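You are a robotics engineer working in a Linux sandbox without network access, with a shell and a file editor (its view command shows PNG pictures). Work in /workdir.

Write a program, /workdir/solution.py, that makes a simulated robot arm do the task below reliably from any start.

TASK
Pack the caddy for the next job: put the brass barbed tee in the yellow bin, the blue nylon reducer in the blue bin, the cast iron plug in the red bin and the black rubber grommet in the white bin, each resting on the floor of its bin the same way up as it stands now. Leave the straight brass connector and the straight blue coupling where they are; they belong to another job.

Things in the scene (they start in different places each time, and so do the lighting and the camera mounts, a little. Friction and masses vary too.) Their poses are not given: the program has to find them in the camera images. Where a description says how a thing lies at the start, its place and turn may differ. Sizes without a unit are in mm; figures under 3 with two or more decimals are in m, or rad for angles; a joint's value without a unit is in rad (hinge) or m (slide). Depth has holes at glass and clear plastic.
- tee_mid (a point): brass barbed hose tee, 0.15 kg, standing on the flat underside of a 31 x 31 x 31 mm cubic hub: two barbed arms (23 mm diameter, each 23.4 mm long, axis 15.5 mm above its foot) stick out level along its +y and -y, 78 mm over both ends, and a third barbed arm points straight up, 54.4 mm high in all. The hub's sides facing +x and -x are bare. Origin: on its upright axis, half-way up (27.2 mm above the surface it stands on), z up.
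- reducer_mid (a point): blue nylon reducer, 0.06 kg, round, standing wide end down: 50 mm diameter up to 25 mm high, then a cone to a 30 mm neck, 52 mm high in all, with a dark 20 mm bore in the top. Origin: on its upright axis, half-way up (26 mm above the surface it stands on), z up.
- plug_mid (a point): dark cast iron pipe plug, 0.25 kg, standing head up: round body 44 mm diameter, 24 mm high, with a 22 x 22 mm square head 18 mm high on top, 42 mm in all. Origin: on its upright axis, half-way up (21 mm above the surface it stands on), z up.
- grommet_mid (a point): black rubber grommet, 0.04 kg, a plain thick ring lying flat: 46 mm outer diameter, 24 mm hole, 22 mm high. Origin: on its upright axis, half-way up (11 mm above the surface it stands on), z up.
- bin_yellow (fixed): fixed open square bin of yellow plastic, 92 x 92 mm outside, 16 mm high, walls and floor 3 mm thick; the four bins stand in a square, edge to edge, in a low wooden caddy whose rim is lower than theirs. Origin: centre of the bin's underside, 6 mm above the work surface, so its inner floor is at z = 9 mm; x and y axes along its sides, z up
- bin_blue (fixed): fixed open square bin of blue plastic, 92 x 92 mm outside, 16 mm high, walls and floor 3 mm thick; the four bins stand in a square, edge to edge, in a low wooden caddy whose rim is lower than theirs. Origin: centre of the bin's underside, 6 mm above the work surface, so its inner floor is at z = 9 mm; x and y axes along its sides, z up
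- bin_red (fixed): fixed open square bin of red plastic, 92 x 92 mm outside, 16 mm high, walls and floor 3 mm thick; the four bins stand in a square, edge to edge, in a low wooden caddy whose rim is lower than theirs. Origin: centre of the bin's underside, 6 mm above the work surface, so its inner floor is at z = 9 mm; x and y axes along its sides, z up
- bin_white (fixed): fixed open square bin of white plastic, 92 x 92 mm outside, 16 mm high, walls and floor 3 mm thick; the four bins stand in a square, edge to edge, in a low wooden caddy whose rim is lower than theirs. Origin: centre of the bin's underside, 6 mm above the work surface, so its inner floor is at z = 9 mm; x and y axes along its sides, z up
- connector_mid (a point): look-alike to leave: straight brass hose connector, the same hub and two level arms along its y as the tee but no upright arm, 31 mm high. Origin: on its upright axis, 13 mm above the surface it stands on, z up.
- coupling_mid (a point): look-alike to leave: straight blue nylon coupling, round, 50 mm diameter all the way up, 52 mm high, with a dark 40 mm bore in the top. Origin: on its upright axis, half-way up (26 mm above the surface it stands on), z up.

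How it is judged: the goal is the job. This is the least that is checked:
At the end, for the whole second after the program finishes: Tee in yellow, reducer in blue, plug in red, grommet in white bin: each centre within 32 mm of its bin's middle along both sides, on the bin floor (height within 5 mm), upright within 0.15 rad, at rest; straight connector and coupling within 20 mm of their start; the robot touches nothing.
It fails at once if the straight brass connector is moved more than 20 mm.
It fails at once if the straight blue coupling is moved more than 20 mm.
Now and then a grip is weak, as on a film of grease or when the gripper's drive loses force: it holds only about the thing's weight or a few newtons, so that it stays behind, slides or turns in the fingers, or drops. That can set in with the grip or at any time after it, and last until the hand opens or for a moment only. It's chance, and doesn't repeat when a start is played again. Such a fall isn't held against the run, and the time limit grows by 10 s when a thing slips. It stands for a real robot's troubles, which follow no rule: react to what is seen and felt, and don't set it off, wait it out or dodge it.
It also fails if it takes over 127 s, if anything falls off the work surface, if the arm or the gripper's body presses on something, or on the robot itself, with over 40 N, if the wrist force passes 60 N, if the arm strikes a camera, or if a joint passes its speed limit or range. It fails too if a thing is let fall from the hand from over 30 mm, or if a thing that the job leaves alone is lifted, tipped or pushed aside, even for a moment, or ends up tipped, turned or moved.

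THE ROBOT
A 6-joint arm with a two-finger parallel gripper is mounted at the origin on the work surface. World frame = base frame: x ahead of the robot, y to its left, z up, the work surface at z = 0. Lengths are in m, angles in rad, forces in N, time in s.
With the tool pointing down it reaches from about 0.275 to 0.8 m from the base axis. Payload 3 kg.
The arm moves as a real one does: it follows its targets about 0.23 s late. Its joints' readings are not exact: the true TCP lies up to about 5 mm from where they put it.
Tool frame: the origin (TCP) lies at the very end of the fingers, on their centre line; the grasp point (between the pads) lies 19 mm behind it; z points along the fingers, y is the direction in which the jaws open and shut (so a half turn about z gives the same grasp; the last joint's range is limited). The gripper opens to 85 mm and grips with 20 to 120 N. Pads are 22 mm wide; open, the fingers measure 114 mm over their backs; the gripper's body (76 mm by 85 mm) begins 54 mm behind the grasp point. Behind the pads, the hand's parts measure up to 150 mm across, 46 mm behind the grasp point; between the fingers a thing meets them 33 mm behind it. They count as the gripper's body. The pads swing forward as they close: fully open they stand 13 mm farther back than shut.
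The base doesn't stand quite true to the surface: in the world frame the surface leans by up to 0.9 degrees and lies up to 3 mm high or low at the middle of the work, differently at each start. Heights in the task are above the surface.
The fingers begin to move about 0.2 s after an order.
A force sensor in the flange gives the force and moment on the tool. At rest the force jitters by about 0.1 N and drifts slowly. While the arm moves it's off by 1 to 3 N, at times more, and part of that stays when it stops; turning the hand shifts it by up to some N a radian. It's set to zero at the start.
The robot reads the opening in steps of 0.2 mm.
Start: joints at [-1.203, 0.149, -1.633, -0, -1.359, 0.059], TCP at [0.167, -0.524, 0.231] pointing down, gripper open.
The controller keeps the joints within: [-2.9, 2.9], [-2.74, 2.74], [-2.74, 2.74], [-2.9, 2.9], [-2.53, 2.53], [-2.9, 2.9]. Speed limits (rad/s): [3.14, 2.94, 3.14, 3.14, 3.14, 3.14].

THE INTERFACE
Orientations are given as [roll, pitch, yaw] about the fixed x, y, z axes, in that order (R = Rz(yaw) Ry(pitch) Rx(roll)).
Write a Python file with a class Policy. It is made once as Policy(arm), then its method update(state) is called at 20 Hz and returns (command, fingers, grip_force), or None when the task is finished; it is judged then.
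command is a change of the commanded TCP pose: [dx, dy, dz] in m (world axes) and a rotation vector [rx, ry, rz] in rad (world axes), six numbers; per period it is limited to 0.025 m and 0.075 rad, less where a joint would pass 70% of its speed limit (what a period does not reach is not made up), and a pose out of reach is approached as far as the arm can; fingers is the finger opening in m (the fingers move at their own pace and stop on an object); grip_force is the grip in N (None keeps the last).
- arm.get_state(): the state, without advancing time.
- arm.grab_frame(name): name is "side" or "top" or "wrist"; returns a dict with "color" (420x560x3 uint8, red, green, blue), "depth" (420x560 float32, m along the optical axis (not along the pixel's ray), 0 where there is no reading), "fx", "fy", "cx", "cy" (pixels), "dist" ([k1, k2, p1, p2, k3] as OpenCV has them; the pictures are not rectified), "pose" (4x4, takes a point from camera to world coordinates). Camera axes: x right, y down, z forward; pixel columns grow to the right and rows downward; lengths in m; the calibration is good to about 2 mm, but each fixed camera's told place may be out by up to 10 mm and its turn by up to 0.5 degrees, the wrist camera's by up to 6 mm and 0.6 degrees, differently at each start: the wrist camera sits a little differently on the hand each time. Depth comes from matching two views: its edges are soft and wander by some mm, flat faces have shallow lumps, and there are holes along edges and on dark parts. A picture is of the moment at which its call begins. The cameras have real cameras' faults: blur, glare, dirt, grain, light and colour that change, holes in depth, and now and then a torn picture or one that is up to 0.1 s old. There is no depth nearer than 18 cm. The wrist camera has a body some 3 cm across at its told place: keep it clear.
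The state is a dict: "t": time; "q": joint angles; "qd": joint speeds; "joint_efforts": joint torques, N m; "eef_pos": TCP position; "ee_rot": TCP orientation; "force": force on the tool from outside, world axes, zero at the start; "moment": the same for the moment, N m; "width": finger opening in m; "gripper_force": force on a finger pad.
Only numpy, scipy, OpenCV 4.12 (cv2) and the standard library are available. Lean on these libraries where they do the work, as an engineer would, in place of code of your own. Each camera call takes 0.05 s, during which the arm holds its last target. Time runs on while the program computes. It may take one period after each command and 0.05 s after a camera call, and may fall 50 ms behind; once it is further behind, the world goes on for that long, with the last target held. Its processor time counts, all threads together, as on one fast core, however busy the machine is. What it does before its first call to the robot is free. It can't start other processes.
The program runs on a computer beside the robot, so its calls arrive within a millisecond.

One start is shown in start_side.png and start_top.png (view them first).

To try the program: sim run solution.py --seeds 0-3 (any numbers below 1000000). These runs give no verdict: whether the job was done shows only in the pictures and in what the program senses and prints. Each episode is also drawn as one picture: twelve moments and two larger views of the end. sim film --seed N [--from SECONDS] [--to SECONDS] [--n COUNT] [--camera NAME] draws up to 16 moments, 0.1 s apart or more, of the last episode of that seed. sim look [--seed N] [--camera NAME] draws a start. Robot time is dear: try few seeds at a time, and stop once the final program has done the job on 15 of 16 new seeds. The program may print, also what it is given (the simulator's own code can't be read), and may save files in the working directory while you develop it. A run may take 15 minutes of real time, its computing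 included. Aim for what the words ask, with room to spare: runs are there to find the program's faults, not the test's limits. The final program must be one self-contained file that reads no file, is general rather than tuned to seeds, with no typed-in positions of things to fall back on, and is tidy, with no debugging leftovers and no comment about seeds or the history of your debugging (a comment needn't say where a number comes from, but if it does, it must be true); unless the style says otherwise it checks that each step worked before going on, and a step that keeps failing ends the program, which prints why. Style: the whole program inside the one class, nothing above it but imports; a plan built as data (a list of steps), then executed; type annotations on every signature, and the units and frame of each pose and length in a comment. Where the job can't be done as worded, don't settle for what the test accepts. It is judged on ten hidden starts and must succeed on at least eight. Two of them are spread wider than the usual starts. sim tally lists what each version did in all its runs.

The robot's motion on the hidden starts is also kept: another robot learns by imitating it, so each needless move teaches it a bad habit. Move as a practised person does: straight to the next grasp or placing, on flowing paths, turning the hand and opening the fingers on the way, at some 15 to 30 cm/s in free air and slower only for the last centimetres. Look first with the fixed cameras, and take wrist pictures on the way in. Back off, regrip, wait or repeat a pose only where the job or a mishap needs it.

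View /workdir/start_side.png

View /workdir/start_top.png

```bash
cd /workdir; ls -la; sim --help; sim run --help; sim look --help; sim film --help; nproc; python3 -c "import cv2,scipy,numpy;print(cv2.__version__,scipy.__version__,numpy.__version__)"; python3 -c "import matplotlib"
```

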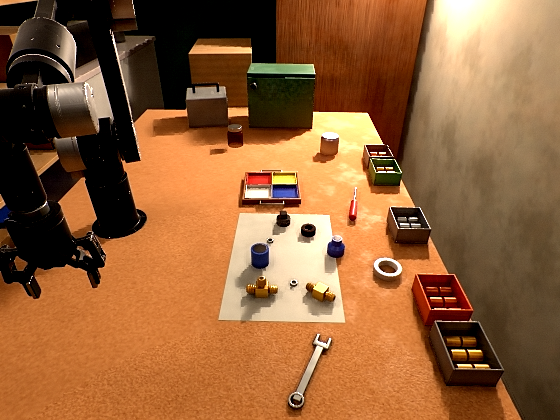

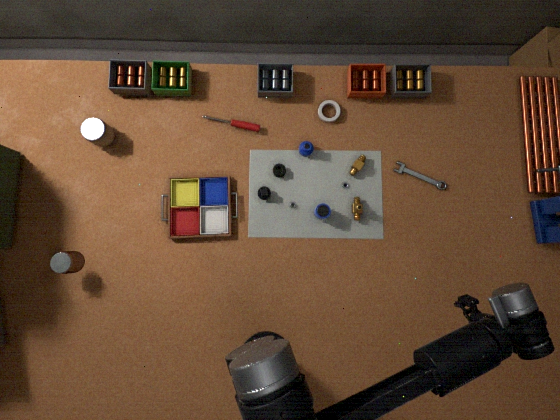

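```text
total 756
drwxr-xr-x  3 agent agent   4096 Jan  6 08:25 .
drwxr-xr-x 23 root  root    4096 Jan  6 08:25 ..
drwxr-xr-x  2 agent agent   4096 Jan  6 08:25 pics
-rw-r--r--  1 agent agent 352068 Jan  1  1970 start_side.png
-rw-r--r--  1 agent agent 406135 Jan  1  1970 start_top.png
usage: sim [-h] {run,look,film,tally} ...

positional arguments:
  {run,look,film,tally}

options:
  -h, --help            show this help message and exit
usage: sim run [-h] [--seeds SEEDS] [--film] program

positional arguments:
  program

options:
  -h, --help     show this help message and exit
  --seeds SEEDS
  --film
usage: sim look [-h] [--seed SEED] [--camera CAMERA]

options:
  -h, --help       show this help message and exit
  --seed SEED
  --camera CAMERA
usage: sim film [-h] [--seed SEED] [--from START] [--to STOP] [--n N]
                [--camera CAMERA]

options:
  -h, --help       show this help message and exit
  --seed SEED
  --from START
  --to STOP
  --n N
  --camera CAMERA
4
4.12.0 1.16.1 2.3.5
Traceback (most recent call last):
  File "<string>", line 1, in <module>
    import matplotlib
ModuleNotFoundError: No module named 'matplotlib'
```

```bash
cd /workdir; mkdir -p data; cat > cap.py <<'E'
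import numpy as np, pickle, time, os
class Policy:
    def __init__(self, arm):
        self.arm=arm
    def update(self, s):
        out={'state':s}
        for n in ['top','side','wrist']:
            out[n]=[self.arm.grab_frame(n) for i in range(3)]
        k=len(os.listdir('/workdir/data'))
        pickle.dump(out,open(f'/workdir/data/cap{k}.pkl','wb'))
        print(k,s)
        for n in ['top','side','wrist']:
            f=out[n][0]; print(n,{a:b for a,b in f.items() if a not in('color','depth')})
        return None
E
sim run cap.py --seeds 0-0; ls data pics; sim tally
```

```text
seed 0: ran (1.75 s)
  peaks (forces smoothed over 0.04 s; joint_speed as a share of its limit): {'wrist_N': 0.02, 'joint_speed': 0.0}
  printed:
    0 {'t': 0.0, 'q': array([-1.20310528e+00,  1.49599415e-01, -1.63352664e+00,  8.45067914e-05,
           -1.35949905e+00,  5.88756365e-02]), 'qd': array([ 0.00063287, -0.0003523 , -0.00124603, -0.00022393, -0.00076961,
           -0.00019578]), 'joint_efforts': array([-5.10710649e-02, -3.43471407e+01,  2.01759245e+01, -7.63224640e-01,
           -1.75970340e-02,  2.40587094e-02]), 'eef_pos': array([ 0.16710316, -0.5237487 ,  0.23076202]), 'ee_rot': array([-3.14157094e+00,  1.03552853e-03, -1.26199867e+00]), 'force': array([0., 0., 0.]), 'moment': array([-5.76904774e-05, -8.11723448e-04,  4.91019955e-04]), 'gripper_force': 0.0, 'width': 0.085436}
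    top {'fx': 414.66249999999997, 'fy': 414.66249999999997, 'cx': 275.825, 'cy': 189.20000000000002, 'dist': array([ 0.16, -0.22,  0.  ,  0.  ,  0.  ]), 'pose': array([[-0.01016177, -0.98824887,  0.1525153 ,  0.32137147],
           [-0.99992097,  0.01117176,  0.00576672, -0.0359905 ],
           [-0.00740282, -0.15244465, -0.98828429,  1.396823  ],
           [ 0.        ,  0.        ,  0.        ,  1.        ]])}
    side {'fx': 378.0991666666667, 'fy': 377.6208333333334, 'cx': 283.57166666666666, 'cy': 209.75083333333333, 'dist': array([-0.0562 ,  0.06441,  0.0006 ,  0.00081, -0.02084]), 'pose': array([[ 0.9997278 ,  0.01660425, -0.0163895 ,  0.54544431],
           [ 0.02285215, -0.55537093,  0.83128871, -0.97192756],
           [ 0.00470067, -0.83143697, -0.5555992 ,  0.68652343],
           [ 0.        ,  0.        ,  0.        ,  1.        ]])}
    wrist {'fx': 340.2, 'fy': 339.885, 'cx': 280.33125, 'cy': 211.2325, 'dist': array([-0.05332,  0.06138, -0.0001 ,  0.00027, -0.02009]), 'pose': array([[-9.52786844e-01, -2.91275555e-01, -8.57658475e-02,
             1.77599848e-01],
           [-3.03639886e-01,  9.13782485e-01,  2.69822886e-01,
            -5.94968796e-01],
           [-2.21481762e-04,  2.83125629e-01, -9.59082806e-01,
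             3.73549668e-01],
           [ 0.00000000e+00,  0.00000000e+00,  0.00000000e+00,
             1.00000000e+00]])}
1 run
data:
cap0.pkl

pics:
version 1, cap.py: 1 runs, on seeds 0; peak wrist force 0 N, highest fall 0 mm, largest shift of a thing to be left alone 0 mm
The program as it stands hasn't run.
```

```bash
cd /workdir; sim run cap.py --seeds 1-7 | grep -v '^  ' ; ls data pics; cat > v.py <<'E'
import pickle,cv2,numpy as np,sys
ims=[]
for k in range(8):
    d=pickle.load(open(f'data/cap{k}.pkl','rb'))
    ims.append(np.hstack([d['top'][0]['color'],d['side'][0]['color']]))
    print(k,d['top'][0]['pose'][:3,3],d['side'][0]['pose'][:3,3],d['state']['q'])
cv2.imwrite('a.png',np.vstack([np.hstack(ims[i:i+2]) for i in (0,2,4,6)])[:,:,::-1])
E
python3 v.py
```

View /workdir/a.png

```text
seed 1: ran (1.75 s)
seed 2: ran (1.75 s)
seed 3: ran (1.75 s)
seed 4: ran (1.75 s)
seed 5: ran (1.75 s)
seed 6: ran (1.75 s)
seed 7: ran (1.75 s)
7 run
data:
cap0.pkl
cap1.pkl
cap2.pkl
cap3.pkl
cap4.pkl
cap5.pkl
cap6.pkl
cap7.pkl

pics:
0 [ 0.32137147 -0.0359905   1.396823  ] [ 0.54544431 -0.97192756  0.68652343] [-1.20310528e+00  1.49599415e-01 -1.63352664e+00  8.45067914e-05
 -1.35949905e+00  5.88756365e-02]
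1 [ 0.30492435 -0.01988144  1.41654365] [ 0.51443602 -0.94145663  0.68805397] [-1.20307844e+00  1.49613067e-01 -1.63354455e+00  8.48703391e-05
 -1.35947701e+00  5.88996664e-02]
2 [ 0.31291525 -0.0221815   1.41861987] [ 0.56678689 -0.97885091  0.72650137] [-1.20310490e+00  1.49614157e-01 -1.63353710e+00  8.81409661e-05
 -1.35949090e+00  5.88988000e-02]
3 [ 0.30974112 -0.01199585  1.42085009] [ 0.54041972 -0.95338686  0.71891734] [-1.20307504e+00  1.49609684e-01 -1.63353529e+00  8.41735108e-05
 -1.35950865e+00  5.89147167e-02]
4 [ 0.31611668 -0.0110837   1.41459816] [ 0.55372795 -0.951668    0.70697081] [-1.20310982e+00  1.49612074e-01 -1.63354171e+00  6.92776469e-05
 -1.35949433e+00  5.89056859e-02]
5 [ 0.31097411 -0.01978228  1.40184403] [ 0.52596819 -0.96507312  0.70133063] [-1.20308637e+00  1.49595903e-01 -1.63354228e+00  6.50634550e-05
 -1.35949309e+00  5.88844584e-02]
6 [ 0.35105747 -0.03038646  1.41210147] [ 0.55135505 -0.96369523  0.70785837] [-1.20311884e+00  1.49597131e-01 -1.63354160e+00  7.43682104e-05
 -1.35951166e+00  5.89129475e-02]
7 [ 0.28452995 -0.0408026   1.39675064] [ 0.52086239 -0.97684031  0.70448286] [-1.20309306e+00  1.49610122e-01 -1.63354445e+00  6.25685130e-05
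 -1.35949400e+00  5.88884107e-02]
```

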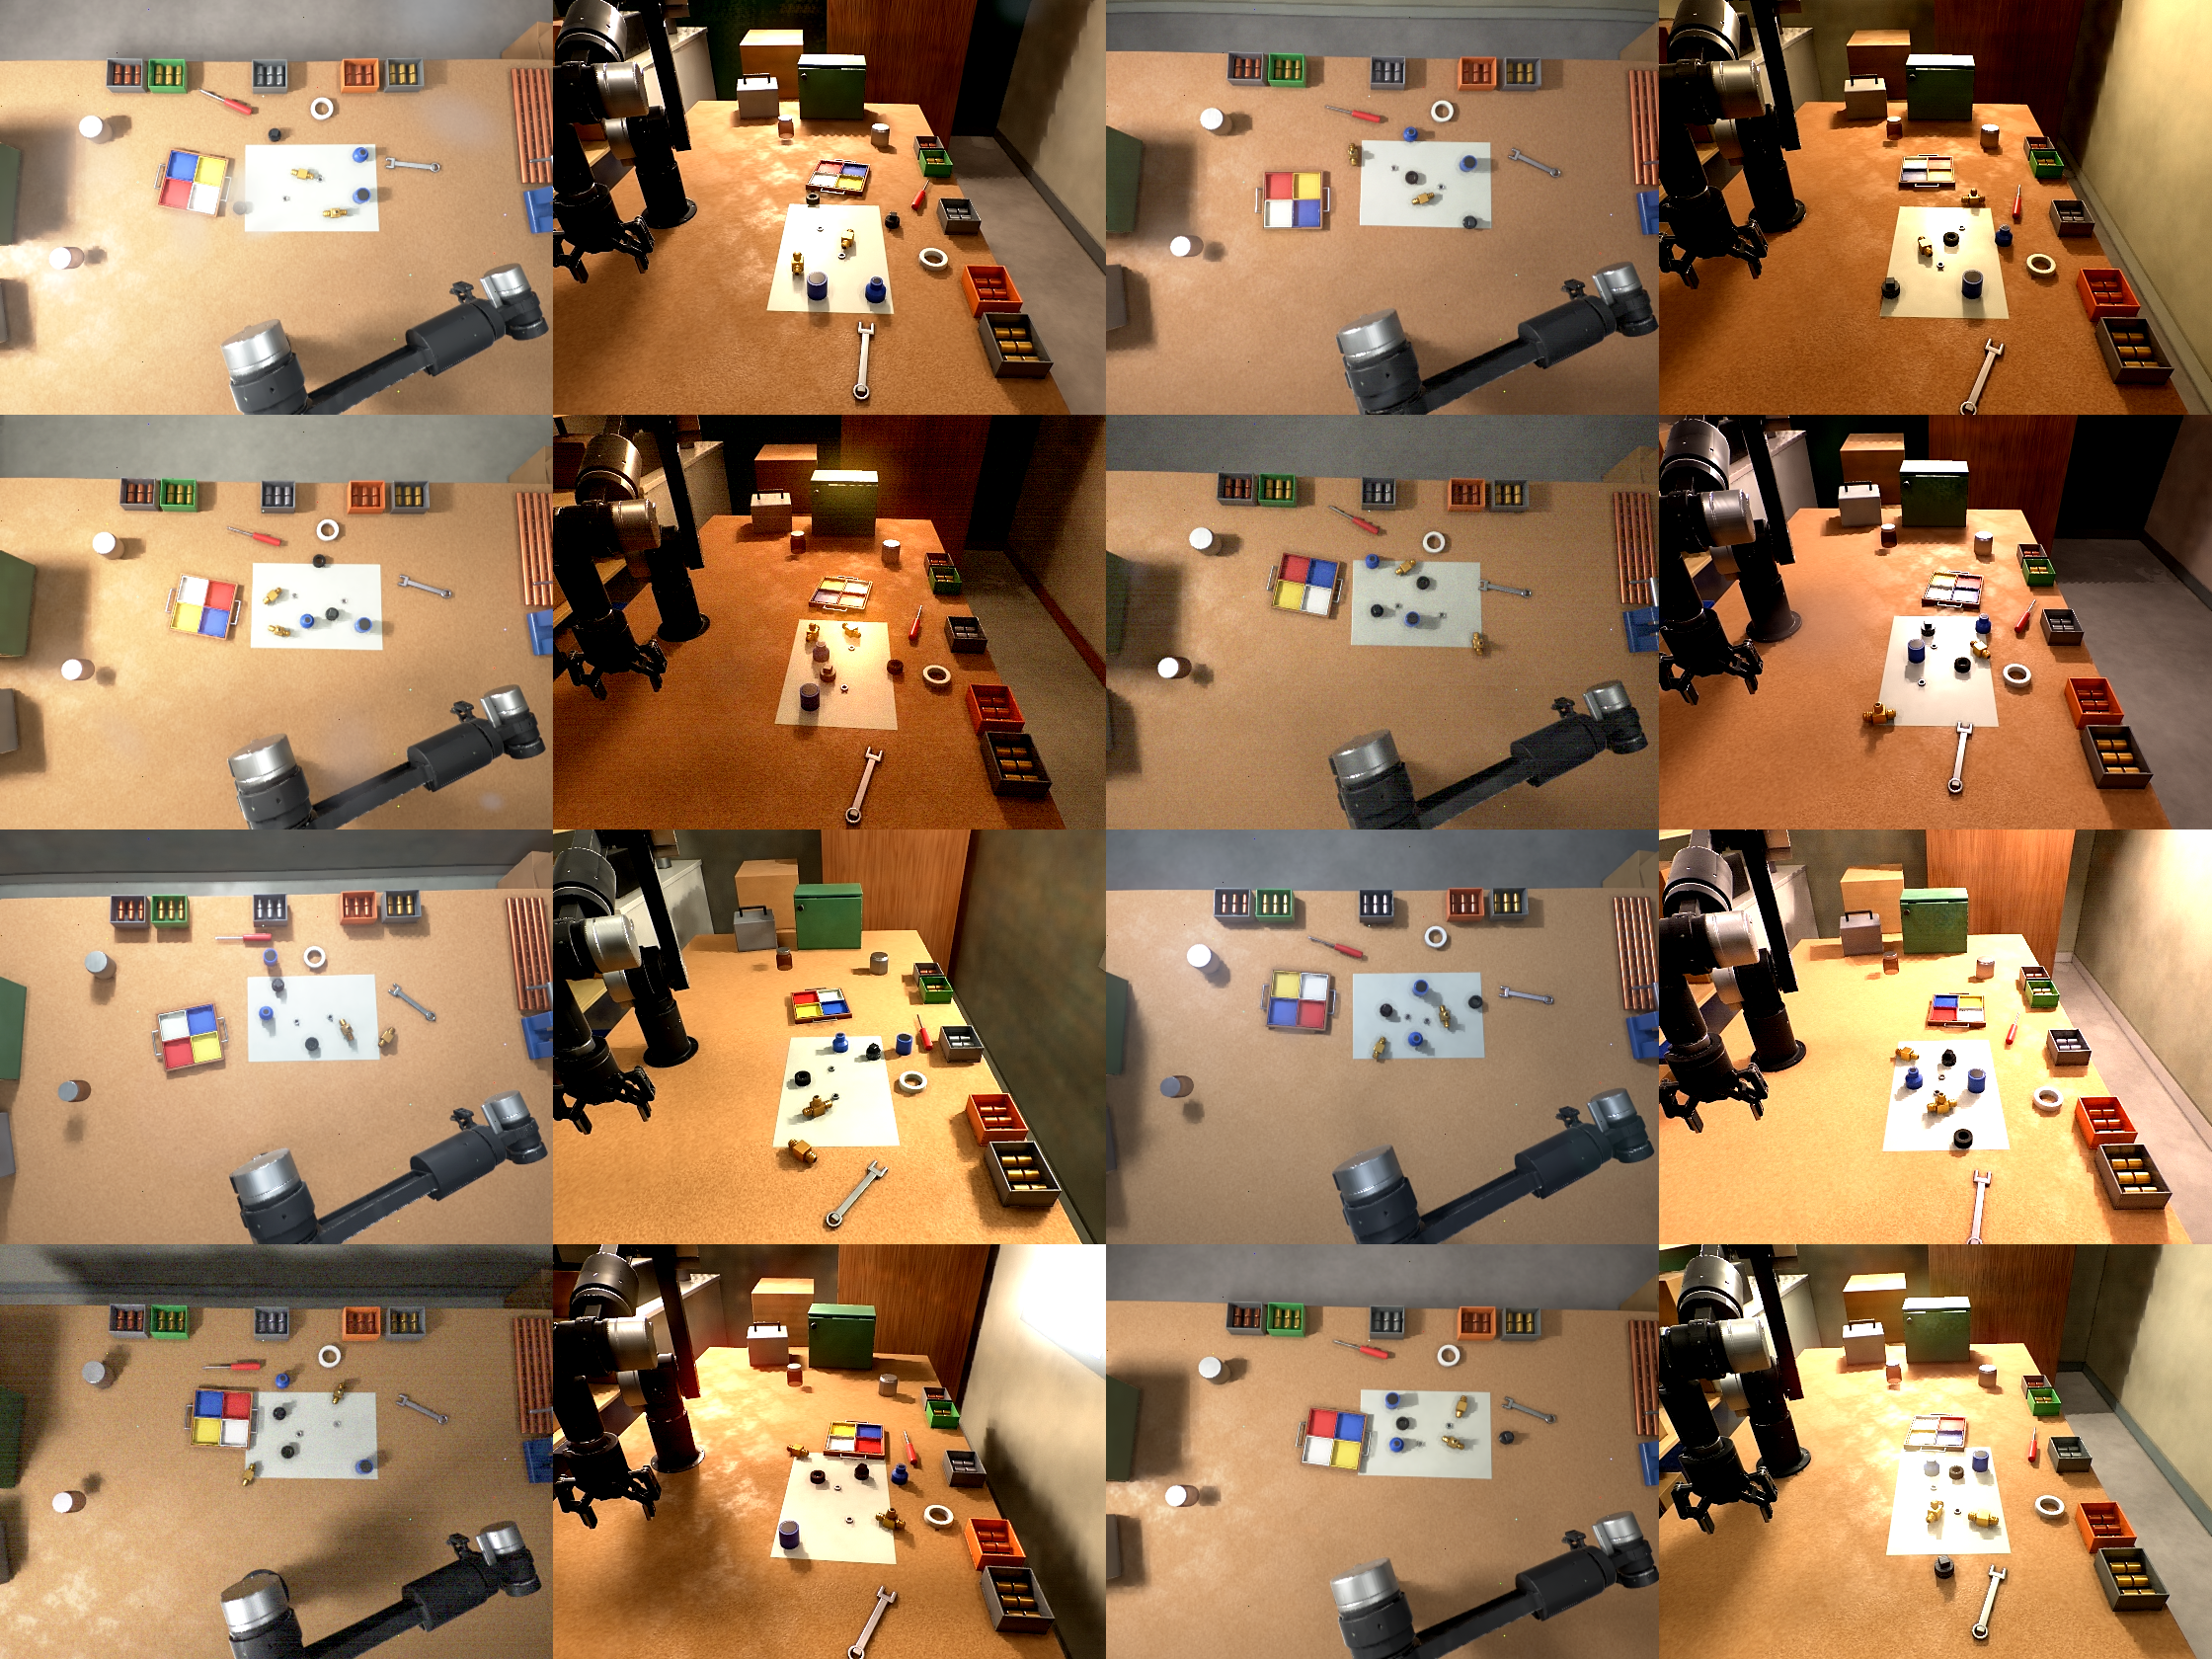

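```bash
cd /workdir; cat > u.py <<'E'
import pickle,cv2,numpy as np,sys
def cloud(f):
    K=np.array([[f['fx'],0,f['cx']],[0,f['fy'],f['cy']],[0,0,1]])
    u,v=np.meshgrid(np.arange(560.),np.arange(420.))
    r=cv2.undistortPoints(np.stack([u,v],-1).reshape(-1,1,2),K,np.array(f['dist'])).reshape(420,560,2)
    P=np.dstack([r,np.ones((420,560))])*f['depth'][...,None]
    return P@f['pose'][:3,:3].T+f['pose'][:3,3]
def plane(P,ok):
    m=ok&(P[...,0]>.25)&(P[...,0]<.8)&(abs(P[...,1])<.5)&(abs(P[...,2])<.04)
    p=P[m]; w=np.ones(len(p),bool)
    for t in (.015,.008,.005,.004):
        c=np.linalg.lstsq(np.c_[p[w,:2],np.ones(w.sum())],p[w,2],rcond=None)[0]
        r=p[:,2]-p[:,:2]@c[:2]-c[2]; w=abs(r)<t
    return c,r[w].std()
def hm(f):
    P=cloud(f); ok=f['depth']>0
    c,s=plane(P,ok)
    H=P[...,2]-P[...,:2]@c[:2]-c[2]
    im=cv2.applyColorMap(np.clip((H+.01)/.07*255,0,255).astype(np.uint8),cv2.COLORMAP_TURBO); im[~ok]=0
    return im,c,s
E
cat > v.py <<'E'
from u import *
rows=[]
for k in (0,2,6,7):
    d=pickle.load(open(f'data/cap{k}.pkl','rb'))
    r=[]
    for n,sl in (('top',np.s_[90:260,140:440]),('side',np.s_[160:330,150:450])):
        f=d[n][0]; im,c,s=hm(f); print(k,n,c,s)
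        if n=='side': sl=np.s_[175:345,200:400]
        r+=[f['color'][sl][:,:,::-1],im[sl]]
    rows.append(np.hstack(r))
cv2.imwrite('a.png',cv2.resize(np.vstack(rows),None,fx=2,fy=2,interpolation=cv2.INTER_NEAREST))
d=pickle.load(open(f'data/cap0.pkl','rb'));f=d['wrist'][0]
cv2.imwrite('b.png',np.hstack([f['color'][:,:,::-1],cv2.applyColorMap((f['depth']*500).astype(np.uint8),cv2.COLORMAP_TURBO)]))
E
python3 v.py
```

View /workdir/a.png

View /workdir/b.png

```text
0 top [-0.00106829  0.01034065  0.00883006] 0.002129543176001932
0 side [-0.00798184  0.01385183  0.00502561] 0.0018364553273304517
2 top [-9.26782591e-03 -1.64107779e-03  4.25183994e-05] 0.00214468559588045
2 side [-0.01240552  0.0030717   0.00849647] 0.001893999657793009
6 top [-0.00743238 -0.00328922  0.00875416] 0.0021467764675333996
6 side [-0.00412822  0.00177261  0.00697442] 0.0018628316594594084
7 top [ 0.0129498   0.01081498 -0.00322632] 0.0021286454744658253
7 side [ 0.00622702  0.01231732 -0.00435046] 0.0018688003308086631
```

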